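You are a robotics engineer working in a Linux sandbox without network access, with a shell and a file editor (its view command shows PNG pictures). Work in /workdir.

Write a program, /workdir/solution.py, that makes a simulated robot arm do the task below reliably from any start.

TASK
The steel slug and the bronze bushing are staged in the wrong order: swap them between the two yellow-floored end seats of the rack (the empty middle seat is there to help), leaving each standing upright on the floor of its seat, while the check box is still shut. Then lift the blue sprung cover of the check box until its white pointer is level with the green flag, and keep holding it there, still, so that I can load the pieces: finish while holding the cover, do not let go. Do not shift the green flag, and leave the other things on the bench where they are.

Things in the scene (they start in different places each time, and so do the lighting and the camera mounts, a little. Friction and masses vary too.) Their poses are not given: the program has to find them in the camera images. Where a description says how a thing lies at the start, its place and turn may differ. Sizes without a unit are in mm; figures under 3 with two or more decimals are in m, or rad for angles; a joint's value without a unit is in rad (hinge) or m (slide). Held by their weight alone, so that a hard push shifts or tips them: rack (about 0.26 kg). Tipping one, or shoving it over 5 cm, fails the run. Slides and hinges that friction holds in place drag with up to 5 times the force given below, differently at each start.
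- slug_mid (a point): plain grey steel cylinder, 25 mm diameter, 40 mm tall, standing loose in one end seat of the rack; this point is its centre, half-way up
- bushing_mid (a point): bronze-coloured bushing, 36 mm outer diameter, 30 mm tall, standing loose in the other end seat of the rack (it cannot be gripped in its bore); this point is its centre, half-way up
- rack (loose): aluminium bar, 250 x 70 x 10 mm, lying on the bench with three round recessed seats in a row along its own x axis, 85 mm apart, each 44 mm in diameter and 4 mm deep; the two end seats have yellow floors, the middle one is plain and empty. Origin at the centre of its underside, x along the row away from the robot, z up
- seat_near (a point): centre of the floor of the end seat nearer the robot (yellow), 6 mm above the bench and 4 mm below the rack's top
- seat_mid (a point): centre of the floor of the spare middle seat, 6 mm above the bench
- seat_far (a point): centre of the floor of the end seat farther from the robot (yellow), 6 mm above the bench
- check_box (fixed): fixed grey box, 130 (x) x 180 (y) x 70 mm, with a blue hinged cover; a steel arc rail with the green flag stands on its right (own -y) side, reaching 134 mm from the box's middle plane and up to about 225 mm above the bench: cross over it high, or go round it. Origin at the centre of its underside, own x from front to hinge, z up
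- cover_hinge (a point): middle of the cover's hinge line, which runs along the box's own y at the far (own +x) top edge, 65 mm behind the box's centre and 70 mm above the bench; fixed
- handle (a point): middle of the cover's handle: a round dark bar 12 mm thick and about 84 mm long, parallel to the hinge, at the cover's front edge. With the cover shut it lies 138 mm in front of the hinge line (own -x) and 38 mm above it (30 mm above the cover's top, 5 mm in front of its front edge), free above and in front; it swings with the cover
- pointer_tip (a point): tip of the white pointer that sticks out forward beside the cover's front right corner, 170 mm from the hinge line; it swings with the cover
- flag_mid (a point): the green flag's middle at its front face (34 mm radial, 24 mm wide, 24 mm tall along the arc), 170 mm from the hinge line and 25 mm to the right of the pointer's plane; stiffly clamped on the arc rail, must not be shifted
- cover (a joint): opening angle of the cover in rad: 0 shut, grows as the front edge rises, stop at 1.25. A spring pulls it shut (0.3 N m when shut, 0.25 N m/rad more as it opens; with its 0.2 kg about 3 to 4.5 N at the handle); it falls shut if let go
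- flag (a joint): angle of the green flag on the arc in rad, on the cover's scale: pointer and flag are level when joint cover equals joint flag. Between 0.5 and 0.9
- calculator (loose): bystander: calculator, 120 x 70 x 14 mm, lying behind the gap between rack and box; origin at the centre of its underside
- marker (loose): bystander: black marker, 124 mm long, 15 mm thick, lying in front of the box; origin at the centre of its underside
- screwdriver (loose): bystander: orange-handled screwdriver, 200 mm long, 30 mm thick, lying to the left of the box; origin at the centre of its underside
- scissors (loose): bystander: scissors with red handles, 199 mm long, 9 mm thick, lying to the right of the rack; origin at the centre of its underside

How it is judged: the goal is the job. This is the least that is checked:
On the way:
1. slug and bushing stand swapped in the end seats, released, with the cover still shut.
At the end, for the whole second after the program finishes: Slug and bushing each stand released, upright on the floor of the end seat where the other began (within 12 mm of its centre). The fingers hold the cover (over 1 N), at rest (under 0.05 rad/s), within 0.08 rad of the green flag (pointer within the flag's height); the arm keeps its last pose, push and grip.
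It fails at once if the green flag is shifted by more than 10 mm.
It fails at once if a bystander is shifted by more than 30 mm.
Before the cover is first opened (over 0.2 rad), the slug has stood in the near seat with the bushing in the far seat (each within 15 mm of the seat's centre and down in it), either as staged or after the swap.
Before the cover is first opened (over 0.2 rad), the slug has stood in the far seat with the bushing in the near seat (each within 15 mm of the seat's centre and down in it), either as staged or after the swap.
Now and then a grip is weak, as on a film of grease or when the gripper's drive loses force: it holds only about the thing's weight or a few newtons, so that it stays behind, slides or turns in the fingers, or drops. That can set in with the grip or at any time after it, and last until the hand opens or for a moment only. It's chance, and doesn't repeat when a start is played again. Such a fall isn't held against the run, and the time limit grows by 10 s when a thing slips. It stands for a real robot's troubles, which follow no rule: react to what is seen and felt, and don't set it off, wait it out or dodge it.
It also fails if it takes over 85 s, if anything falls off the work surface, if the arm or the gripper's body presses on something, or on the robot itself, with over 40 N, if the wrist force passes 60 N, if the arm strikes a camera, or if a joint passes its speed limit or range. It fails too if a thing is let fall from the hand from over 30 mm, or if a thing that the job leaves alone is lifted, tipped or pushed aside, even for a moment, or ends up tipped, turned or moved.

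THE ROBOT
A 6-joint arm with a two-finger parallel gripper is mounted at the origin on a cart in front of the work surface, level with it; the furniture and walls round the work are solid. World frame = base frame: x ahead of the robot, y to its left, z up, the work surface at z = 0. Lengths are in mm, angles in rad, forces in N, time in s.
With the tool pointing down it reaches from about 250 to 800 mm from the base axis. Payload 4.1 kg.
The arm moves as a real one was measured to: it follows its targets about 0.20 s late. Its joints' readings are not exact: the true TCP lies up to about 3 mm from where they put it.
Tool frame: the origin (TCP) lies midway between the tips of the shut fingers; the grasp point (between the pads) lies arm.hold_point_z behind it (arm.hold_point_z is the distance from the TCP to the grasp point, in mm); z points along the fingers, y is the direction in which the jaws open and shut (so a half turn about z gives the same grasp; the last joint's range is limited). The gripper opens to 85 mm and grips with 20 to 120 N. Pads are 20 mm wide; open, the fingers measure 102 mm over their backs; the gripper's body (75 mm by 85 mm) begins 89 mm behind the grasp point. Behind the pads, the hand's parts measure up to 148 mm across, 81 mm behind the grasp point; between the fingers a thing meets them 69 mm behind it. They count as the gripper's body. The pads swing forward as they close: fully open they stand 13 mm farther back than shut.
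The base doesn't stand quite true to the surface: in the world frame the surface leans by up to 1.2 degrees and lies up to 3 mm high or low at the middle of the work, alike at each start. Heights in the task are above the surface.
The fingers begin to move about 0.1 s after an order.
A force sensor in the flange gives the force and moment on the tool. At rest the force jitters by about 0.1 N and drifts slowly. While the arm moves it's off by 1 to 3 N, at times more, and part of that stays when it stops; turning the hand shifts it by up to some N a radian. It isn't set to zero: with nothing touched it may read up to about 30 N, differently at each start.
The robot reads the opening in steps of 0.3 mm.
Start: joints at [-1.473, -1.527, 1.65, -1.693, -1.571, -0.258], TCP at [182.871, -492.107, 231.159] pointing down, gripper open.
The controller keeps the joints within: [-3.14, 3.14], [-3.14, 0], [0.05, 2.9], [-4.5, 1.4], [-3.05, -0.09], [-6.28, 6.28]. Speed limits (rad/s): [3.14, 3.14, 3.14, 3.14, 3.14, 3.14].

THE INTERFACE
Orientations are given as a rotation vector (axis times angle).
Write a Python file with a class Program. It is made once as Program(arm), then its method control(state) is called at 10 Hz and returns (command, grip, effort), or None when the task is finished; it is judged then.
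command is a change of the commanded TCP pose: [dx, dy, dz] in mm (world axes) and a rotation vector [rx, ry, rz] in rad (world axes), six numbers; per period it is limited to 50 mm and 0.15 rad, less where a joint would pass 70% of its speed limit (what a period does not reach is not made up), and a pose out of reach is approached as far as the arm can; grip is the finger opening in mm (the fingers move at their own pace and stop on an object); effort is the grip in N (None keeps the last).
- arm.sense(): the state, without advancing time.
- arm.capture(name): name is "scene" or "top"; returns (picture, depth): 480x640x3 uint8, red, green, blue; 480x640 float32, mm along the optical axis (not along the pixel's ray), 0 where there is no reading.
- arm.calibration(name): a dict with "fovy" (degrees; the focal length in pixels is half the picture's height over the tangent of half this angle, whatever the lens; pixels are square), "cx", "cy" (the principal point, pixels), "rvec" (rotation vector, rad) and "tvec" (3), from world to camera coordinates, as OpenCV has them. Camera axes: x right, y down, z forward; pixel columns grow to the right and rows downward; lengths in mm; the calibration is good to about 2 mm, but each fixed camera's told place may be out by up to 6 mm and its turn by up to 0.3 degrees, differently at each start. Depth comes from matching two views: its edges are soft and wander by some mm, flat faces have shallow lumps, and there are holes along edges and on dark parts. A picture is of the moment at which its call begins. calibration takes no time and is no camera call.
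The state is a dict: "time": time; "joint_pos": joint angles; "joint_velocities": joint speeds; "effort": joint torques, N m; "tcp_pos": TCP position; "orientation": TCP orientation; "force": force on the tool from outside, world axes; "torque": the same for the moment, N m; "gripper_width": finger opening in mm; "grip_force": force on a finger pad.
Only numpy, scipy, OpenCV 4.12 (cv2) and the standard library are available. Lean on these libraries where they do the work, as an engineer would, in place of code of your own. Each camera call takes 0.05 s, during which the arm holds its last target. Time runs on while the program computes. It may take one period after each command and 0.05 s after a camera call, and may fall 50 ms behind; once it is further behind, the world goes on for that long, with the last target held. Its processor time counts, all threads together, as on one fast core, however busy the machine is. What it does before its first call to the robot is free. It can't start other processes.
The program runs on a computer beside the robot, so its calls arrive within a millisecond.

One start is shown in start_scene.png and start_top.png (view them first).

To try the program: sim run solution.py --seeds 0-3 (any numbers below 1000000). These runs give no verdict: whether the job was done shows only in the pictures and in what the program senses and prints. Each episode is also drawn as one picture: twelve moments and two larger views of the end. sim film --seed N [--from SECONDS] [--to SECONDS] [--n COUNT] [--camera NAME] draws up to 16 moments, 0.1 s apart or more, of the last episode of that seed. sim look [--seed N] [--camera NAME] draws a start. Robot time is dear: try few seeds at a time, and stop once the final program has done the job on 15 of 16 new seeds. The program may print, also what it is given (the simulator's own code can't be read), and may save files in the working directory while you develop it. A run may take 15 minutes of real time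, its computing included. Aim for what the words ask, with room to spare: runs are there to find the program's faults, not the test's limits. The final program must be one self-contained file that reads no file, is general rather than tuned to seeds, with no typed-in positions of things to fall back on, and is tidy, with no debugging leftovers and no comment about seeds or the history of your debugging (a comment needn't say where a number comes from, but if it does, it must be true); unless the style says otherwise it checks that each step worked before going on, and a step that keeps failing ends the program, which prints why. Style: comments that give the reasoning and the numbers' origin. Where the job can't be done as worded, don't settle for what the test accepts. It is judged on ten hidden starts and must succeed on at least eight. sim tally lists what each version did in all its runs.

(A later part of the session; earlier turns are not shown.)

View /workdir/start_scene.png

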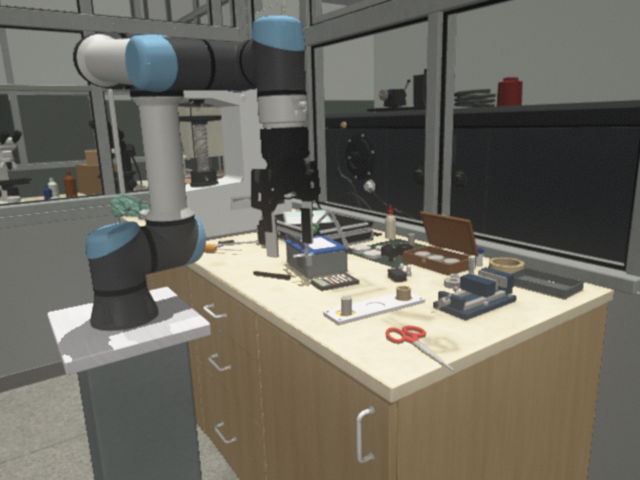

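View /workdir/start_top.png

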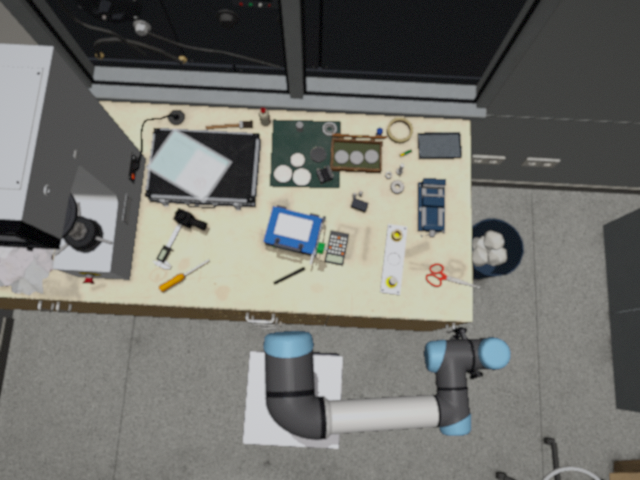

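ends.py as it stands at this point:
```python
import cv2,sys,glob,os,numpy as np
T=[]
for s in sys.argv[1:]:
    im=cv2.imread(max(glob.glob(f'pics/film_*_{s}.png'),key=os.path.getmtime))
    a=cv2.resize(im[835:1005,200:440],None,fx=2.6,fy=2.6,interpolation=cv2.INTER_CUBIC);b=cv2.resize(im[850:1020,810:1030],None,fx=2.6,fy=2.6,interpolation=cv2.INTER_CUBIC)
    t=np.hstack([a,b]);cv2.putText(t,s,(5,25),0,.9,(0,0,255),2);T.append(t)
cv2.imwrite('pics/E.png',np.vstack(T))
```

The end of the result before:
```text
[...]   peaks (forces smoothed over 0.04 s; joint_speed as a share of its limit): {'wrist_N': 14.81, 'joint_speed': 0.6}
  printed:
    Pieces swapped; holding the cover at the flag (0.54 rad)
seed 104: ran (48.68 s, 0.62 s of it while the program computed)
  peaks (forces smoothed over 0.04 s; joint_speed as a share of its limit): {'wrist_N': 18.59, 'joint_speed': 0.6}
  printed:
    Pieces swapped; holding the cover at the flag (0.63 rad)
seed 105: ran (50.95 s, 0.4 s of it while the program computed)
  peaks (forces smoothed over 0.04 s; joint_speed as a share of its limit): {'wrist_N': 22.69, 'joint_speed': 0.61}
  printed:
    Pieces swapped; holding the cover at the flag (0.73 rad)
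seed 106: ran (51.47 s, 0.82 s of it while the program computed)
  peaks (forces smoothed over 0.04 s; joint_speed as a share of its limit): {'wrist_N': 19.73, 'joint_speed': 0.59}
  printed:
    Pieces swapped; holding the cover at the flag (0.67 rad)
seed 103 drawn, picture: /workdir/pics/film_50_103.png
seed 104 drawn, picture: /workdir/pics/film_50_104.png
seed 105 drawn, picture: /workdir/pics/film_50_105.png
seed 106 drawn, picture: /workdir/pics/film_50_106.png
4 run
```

```bash
cd /workdir; python3 ends.py 103 104 105 106; cp pics/E.png pics/E1.png; sim run solution.py --seeds 107-111 | grep -v drawn;  python3 ends.py 107 108 109 110 111
```

View /workdir/pics/E1.png

View /workdir/pics/E.png

```text
seed 107: ran (53.87 s, 1.27 s of it while the program computed)
  peaks (forces smoothed over 0.04 s; joint_speed as a share of its limit): {'wrist_N': 14.75, 'joint_speed': 0.58}
  printed:
    Pieces swapped; holding the cover at the flag (0.65 rad)
seed 108: ran (48.83 s, 0.68 s of it while the program computed)
  peaks (forces smoothed over 0.04 s; joint_speed as a share of its limit): {'wrist_N': 20.05, 'joint_speed': 0.59}
  printed:
    Pieces swapped; holding the cover at the flag (0.61 rad)
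seed 109: ran (48.66 s, 0.41 s of it while the program computed)
  peaks (forces smoothed over 0.04 s; joint_speed as a share of its limit): {'wrist_N': 15.36, 'joint_speed': 0.59}
  printed:
    Pieces swapped; holding the cover at the flag (0.57 rad)
seed 110: ran (60.71 s, 1.31 s of it while the program computed)
  peaks (forces smoothed over 0.04 s; joint_speed as a share of its limit): {'wrist_N': 15.77, 'joint_speed': 0.56}
  printed:
    The slug slipped
    Pieces swapped; holding the cover at the flag (0.81 rad)
seed 111: ran (50.7 s, 0.85 s of it while the program computed)
  peaks (forces smoothed over 0.04 s; joint_speed as a share of its limit): {'wrist_N': 20.1, 'joint_speed': 0.59}
  printed:
    Pieces swapped; holding the cover at the flag (0.76 rad)
5 run
```

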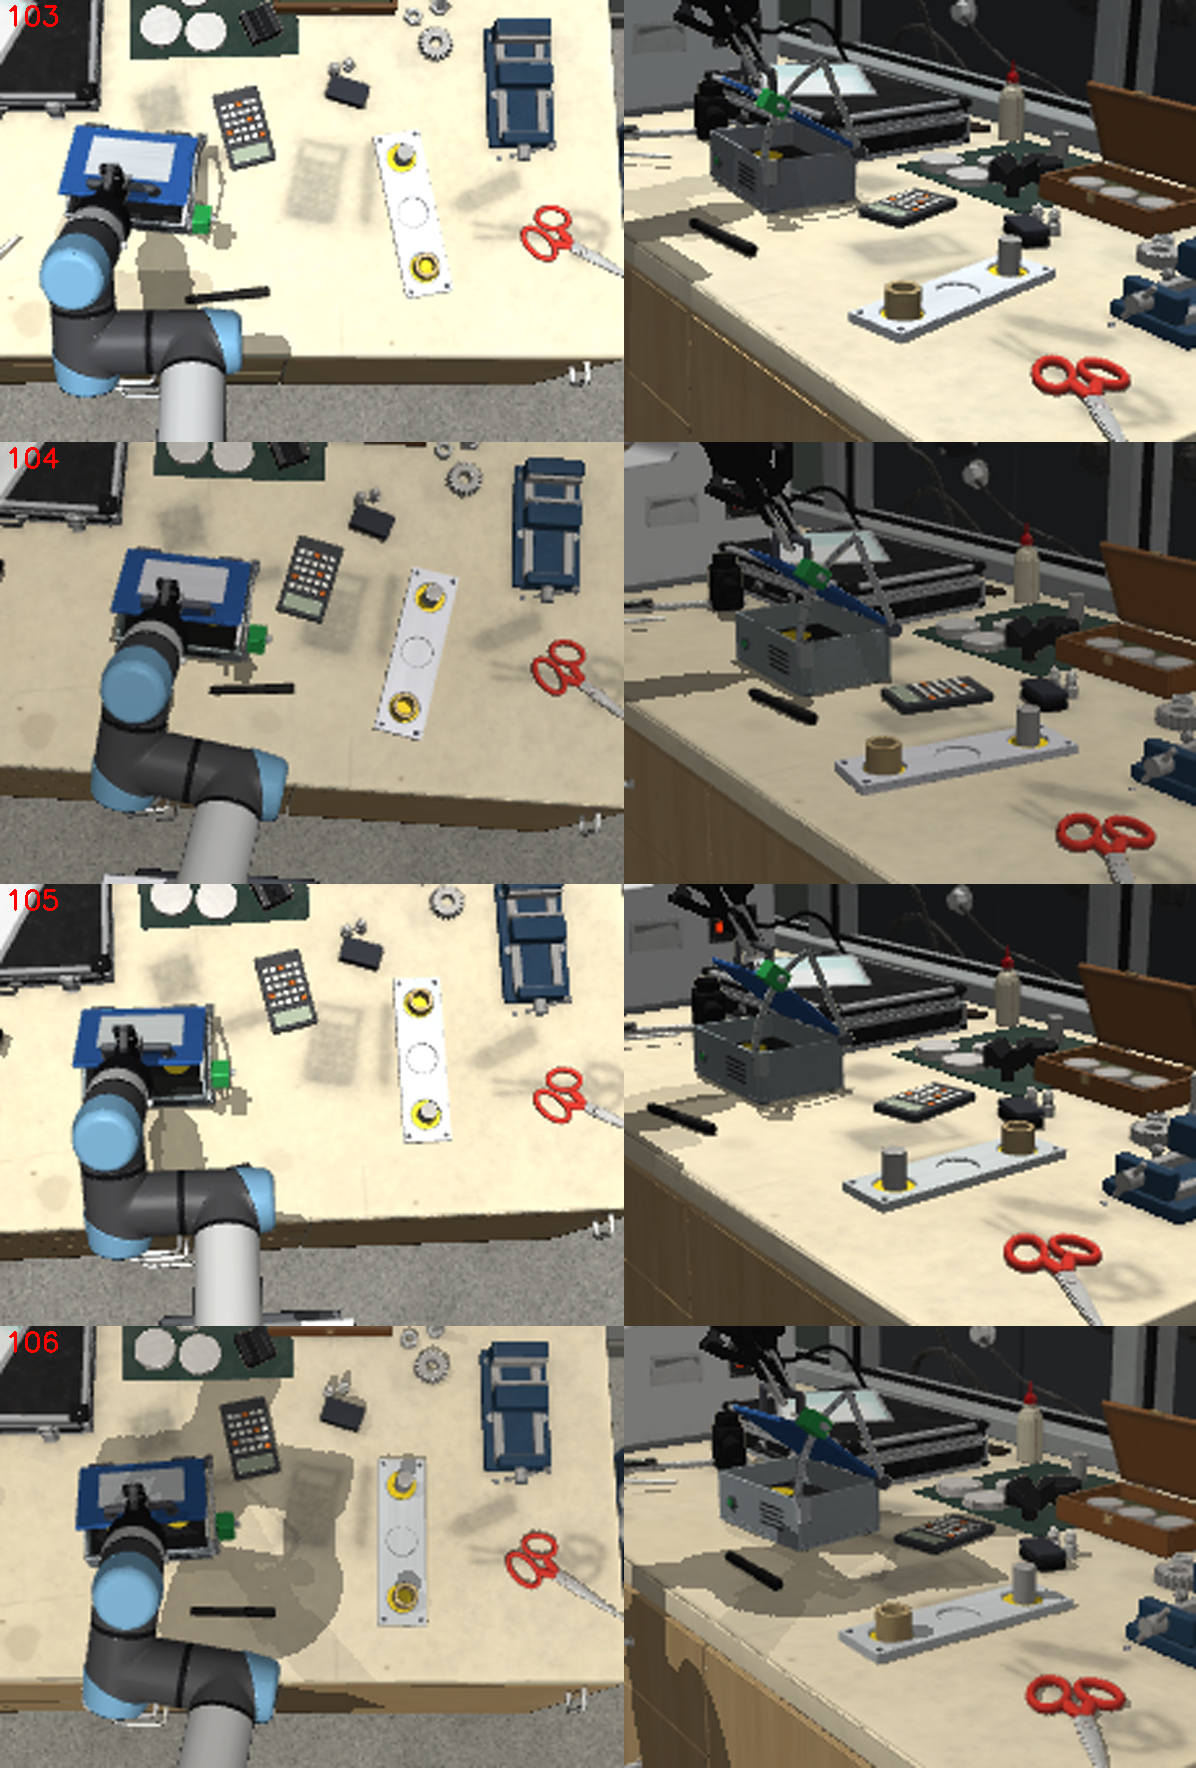

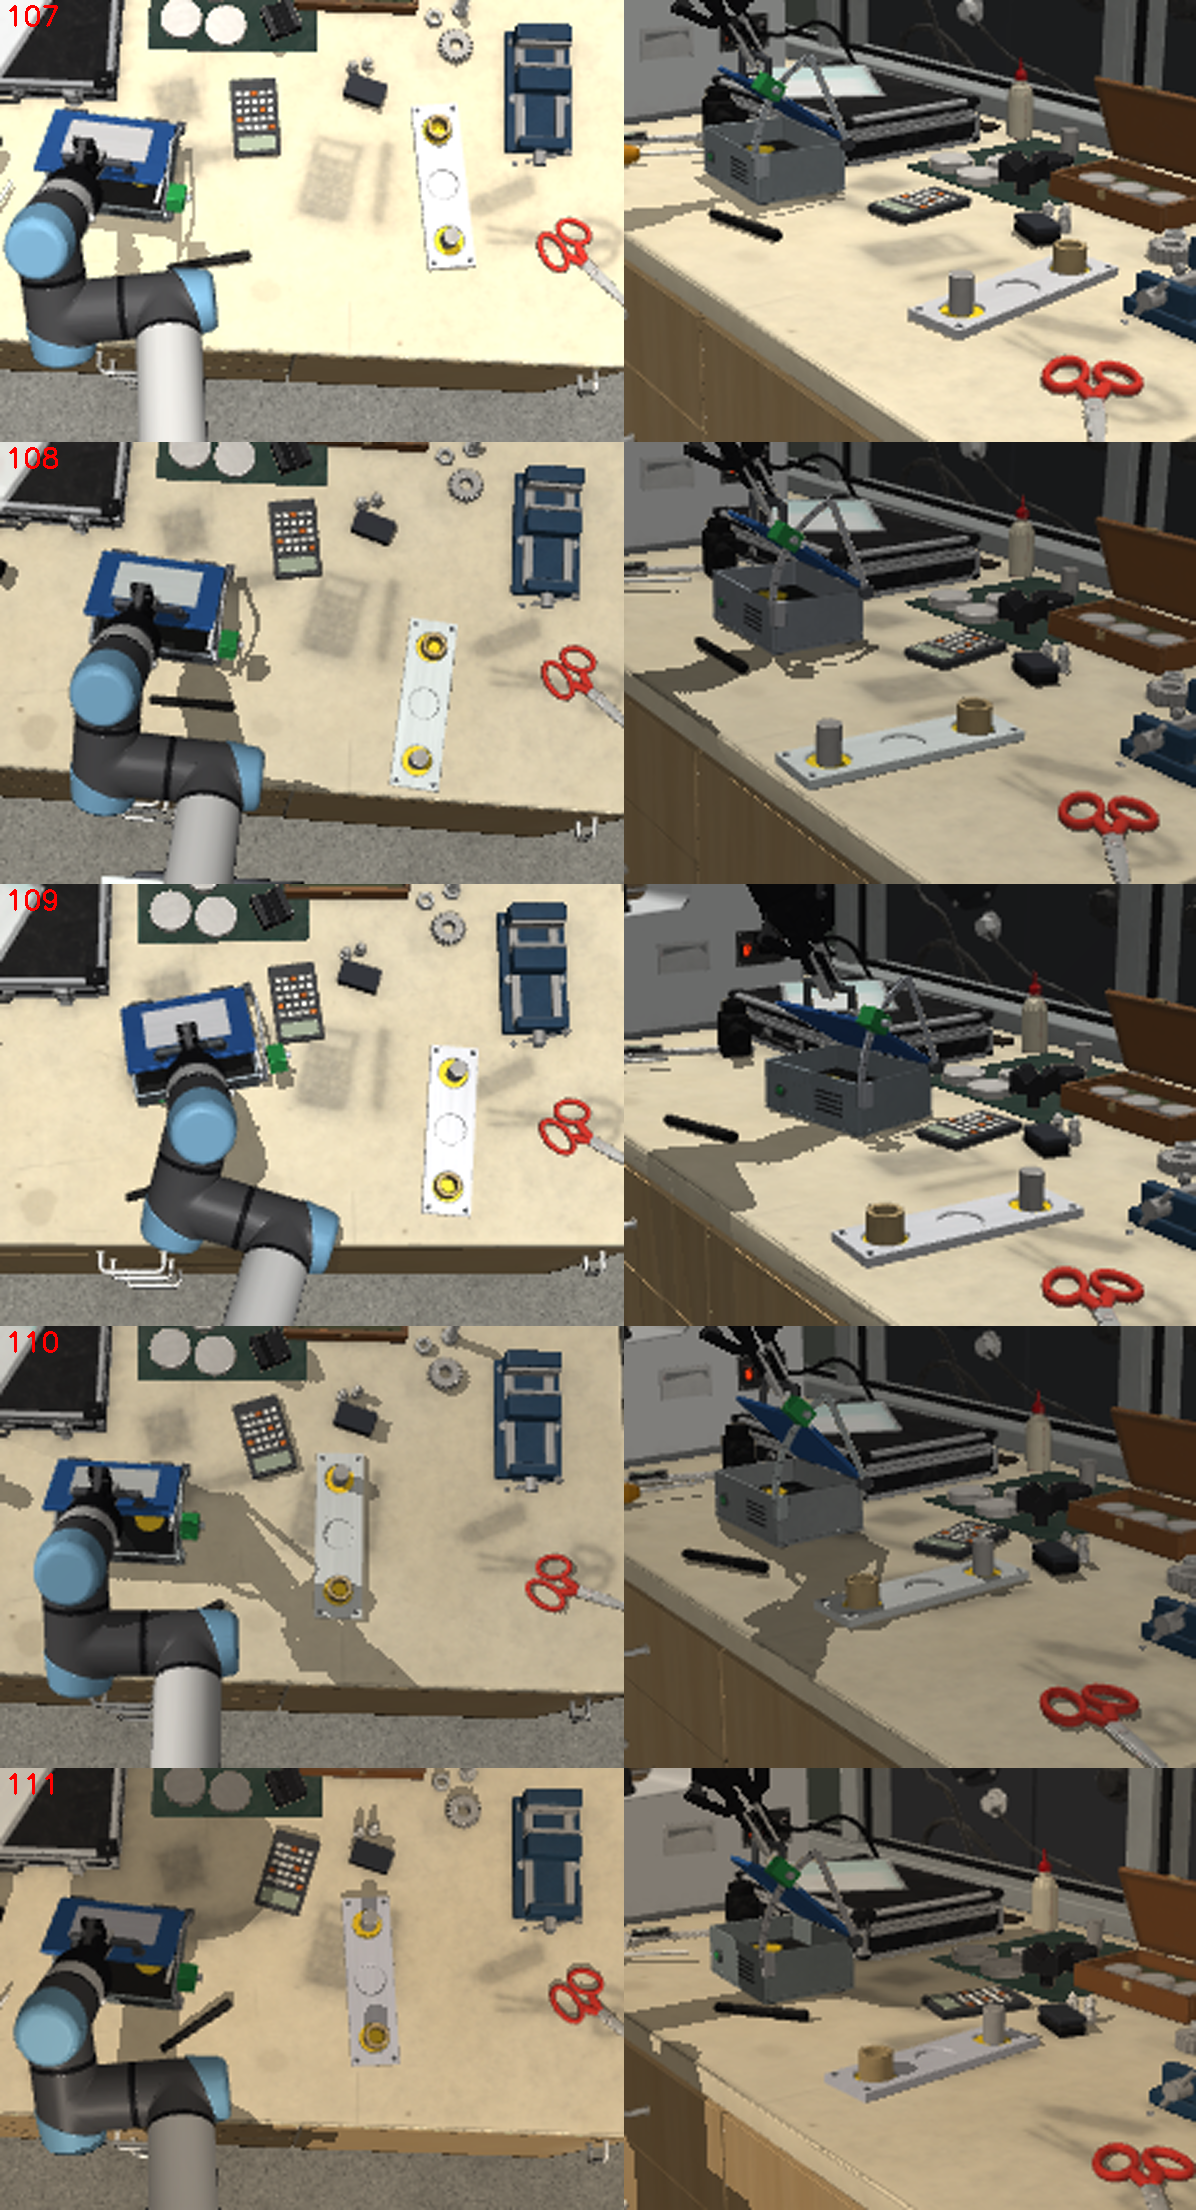

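```bash
cd /workdir; sim run solution.py --seeds 112-115 | grep -v drawn;  python3 ends.py 112 113 114 115
python3 - <<'E'
import cv2,glob,os,numpy as np
T=[]
for s in range(100,116):
    im=cv2.imread(max(glob.glob(f'pics/film_*_{s}.png'),key=os.path.getmtime))
    t=np.hstack([cv2.resize(x[110:180,110:225],None,fx=3.5,fy=3.5,interpolation=cv2.INTER_CUBIC) for x in (im[:225,:300],im[450:675,900:])]);cv2.putText(t,str(s),(5,25),0,.8,(0,0,255),2);T.append(t)
cv2.imwrite('pics/E1.png',np.vstack([np.hstack(T[i:i+2]) for i in range(0,16,2)]))
E
sim tally | tail -8; grep -n -i -e dbg -e seed -e 'open(' solution.py
```

View /workdir/pics/E.png

View /workdir/pics/E1.png

```text
seed 112: ran (56.61 s, 0.56 s of it while the program computed)
  peaks (forces smoothed over 0.04 s; joint_speed as a share of its limit): {'wrist_N': 17.22, 'joint_speed': 0.63}
  printed:
    The slug slipped
    Pieces swapped; holding the cover at the flag (0.86 rad)
seed 113: ran (51.23 s, 0.48 s of it while the program computed)
  peaks (forces smoothed over 0.04 s; joint_speed as a share of its limit): {'wrist_N': 20.58, 'joint_speed': 0.54}
  printed:
    Pieces swapped; holding the cover at the flag (0.86 rad)
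seed 114: ran (49.93 s, 0.98 s of it while the program computed)
  peaks (forces smoothed over 0.04 s; joint_speed as a share of its limit): {'wrist_N': 16.6, 'joint_speed': 0.6}
  printed:
    Pieces swapped; holding the cover at the flag (0.55 rad)
seed 115: ran (54.13 s, 0.93 s of it while the program computed)
  peaks (forces smoothed over 0.04 s; joint_speed as a share of its limit): {'wrist_N': 25.7, 'joint_speed': 0.61}
  printed:
    Pieces swapped; holding the cover at the flag (0.89 rad)
4 run
version 7, dev.py: 4 runs, on seeds 7-10; peak wrist force 60 N, highest fall 3 mm, largest shift of a thing to be left alone 0 mm
version 8, dev.py: 1 runs, on seeds 7; peak wrist force 60 N, highest fall 0 mm, largest shift of a thing to be left alone 0 mm
version 9, dev.py: 4 runs, on seeds 7,10-12; peak wrist force 47 N, highest fall 0 mm, largest shift of a thing to be left alone 0 mm
version 10, dev.py: 1 runs, on seeds 8; peak wrist force 17 N, highest fall 2 mm, largest shift of a thing to be left alone 0 mm
version 11, dev.py: 4 runs, on seeds 13-16; peak wrist force 20 N, highest fall 3 mm, largest shift of a thing to be left alone 0 mm
version 12, dev.py: 4 runs, on seeds 17-20; peak wrist force 25 N, highest fall 3 mm, largest shift of a thing to be left alone 0 mm
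version 13, solution.py as it stands: 17 runs, on seeds 20,100-115; peak wrist force 26 N, highest fall 0 mm, largest shift of a thing to be left alone 0 mm
version 14, dev.py: 1 runs, on seeds 20; peak wrist force 16 N, highest fall 0 mm, largest shift of a thing to be left alone 0 mm
```

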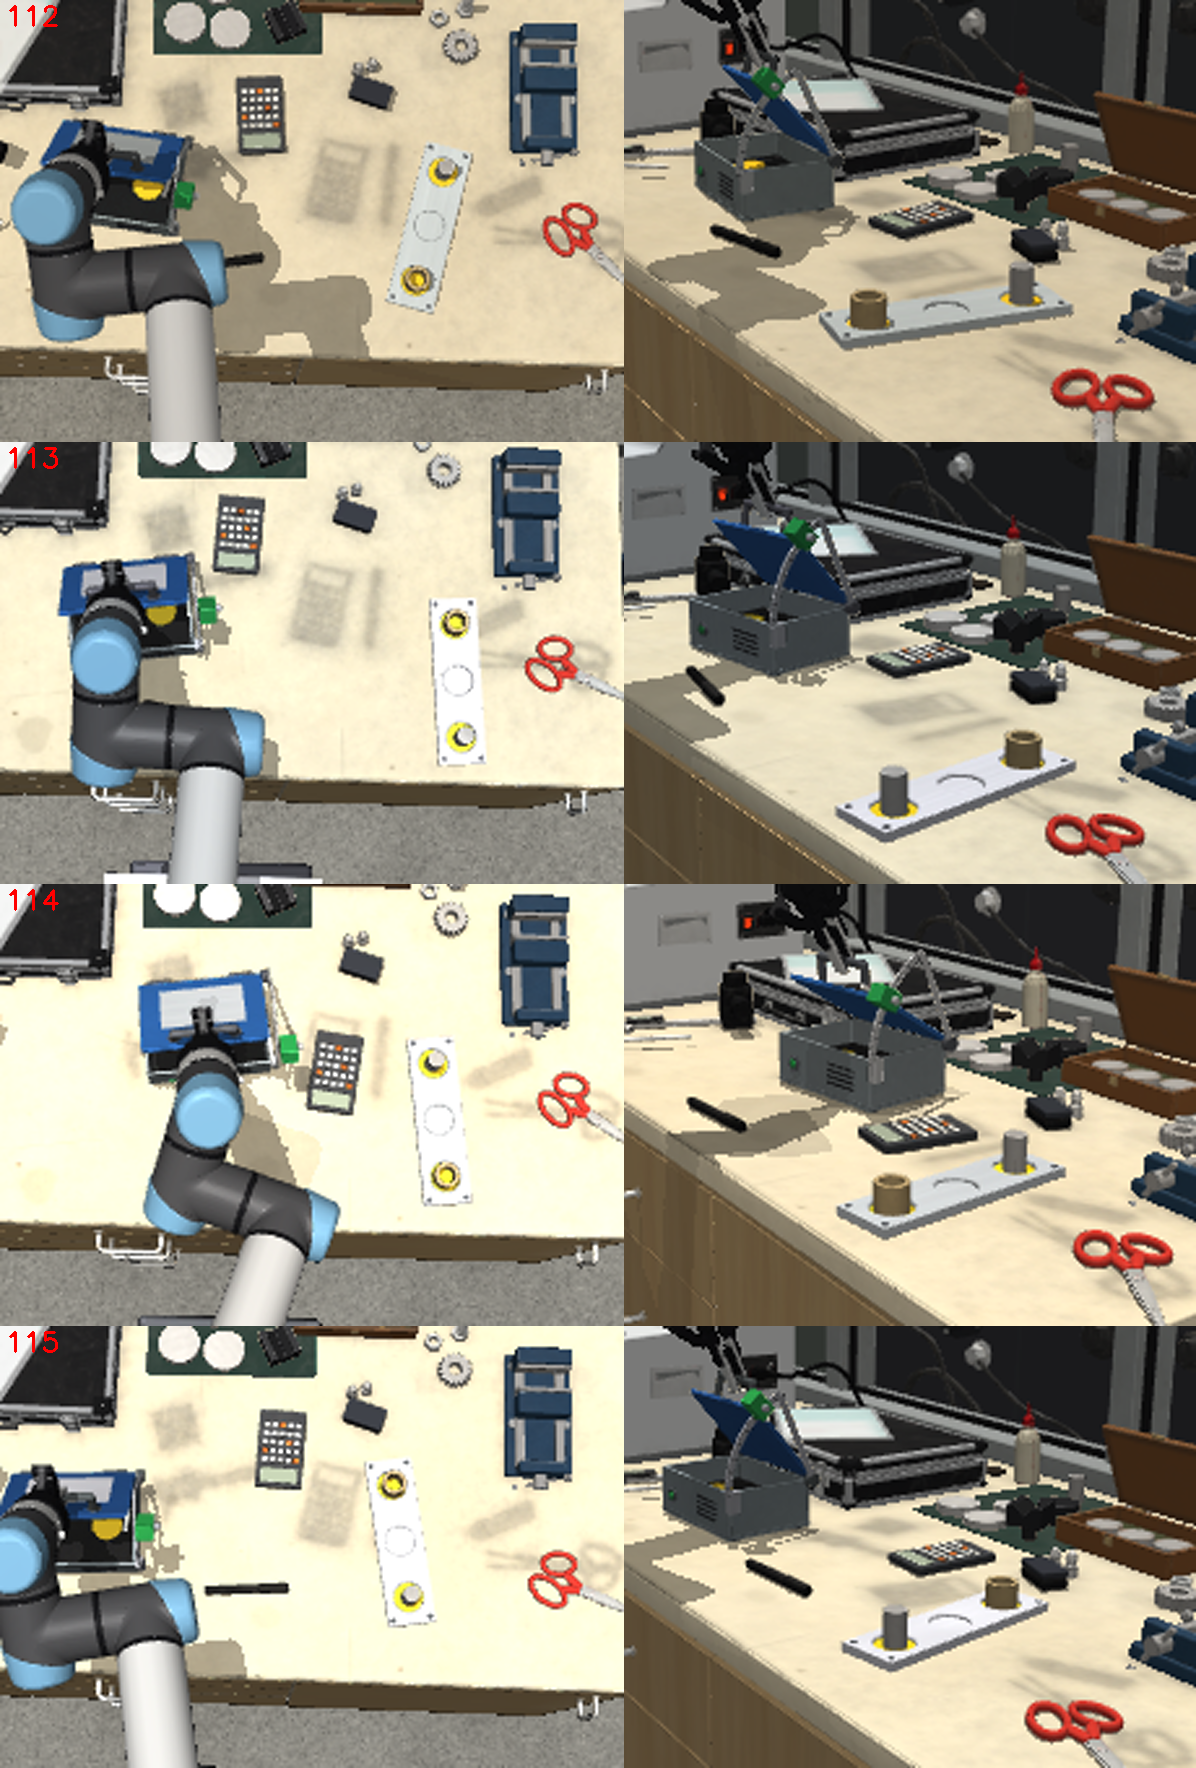

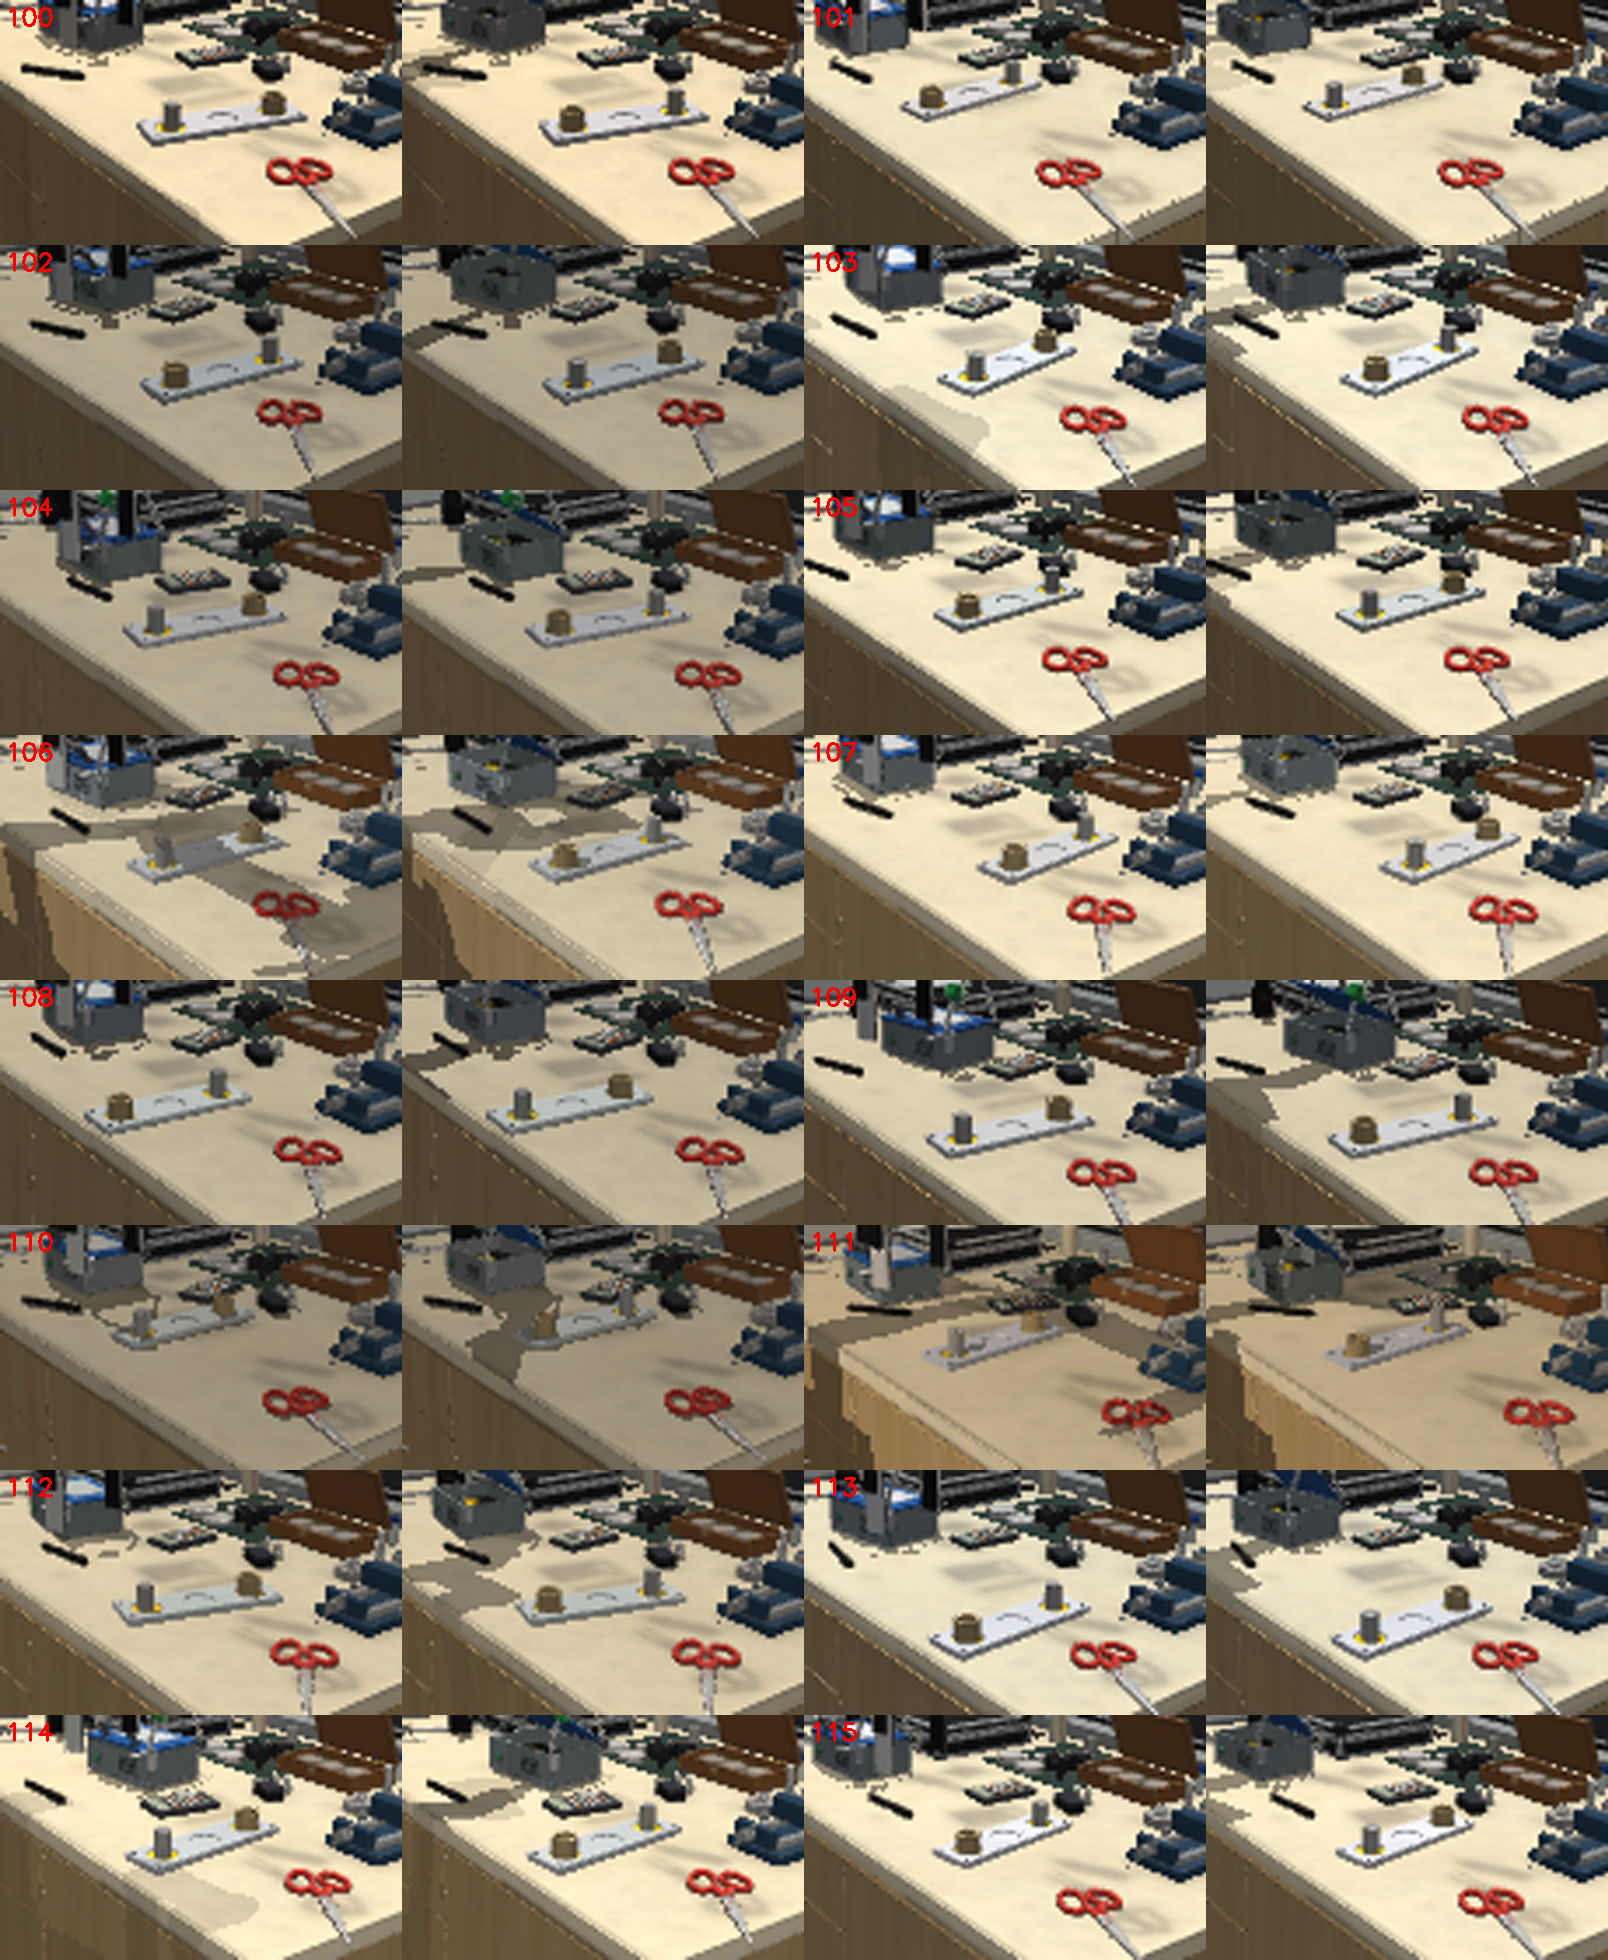

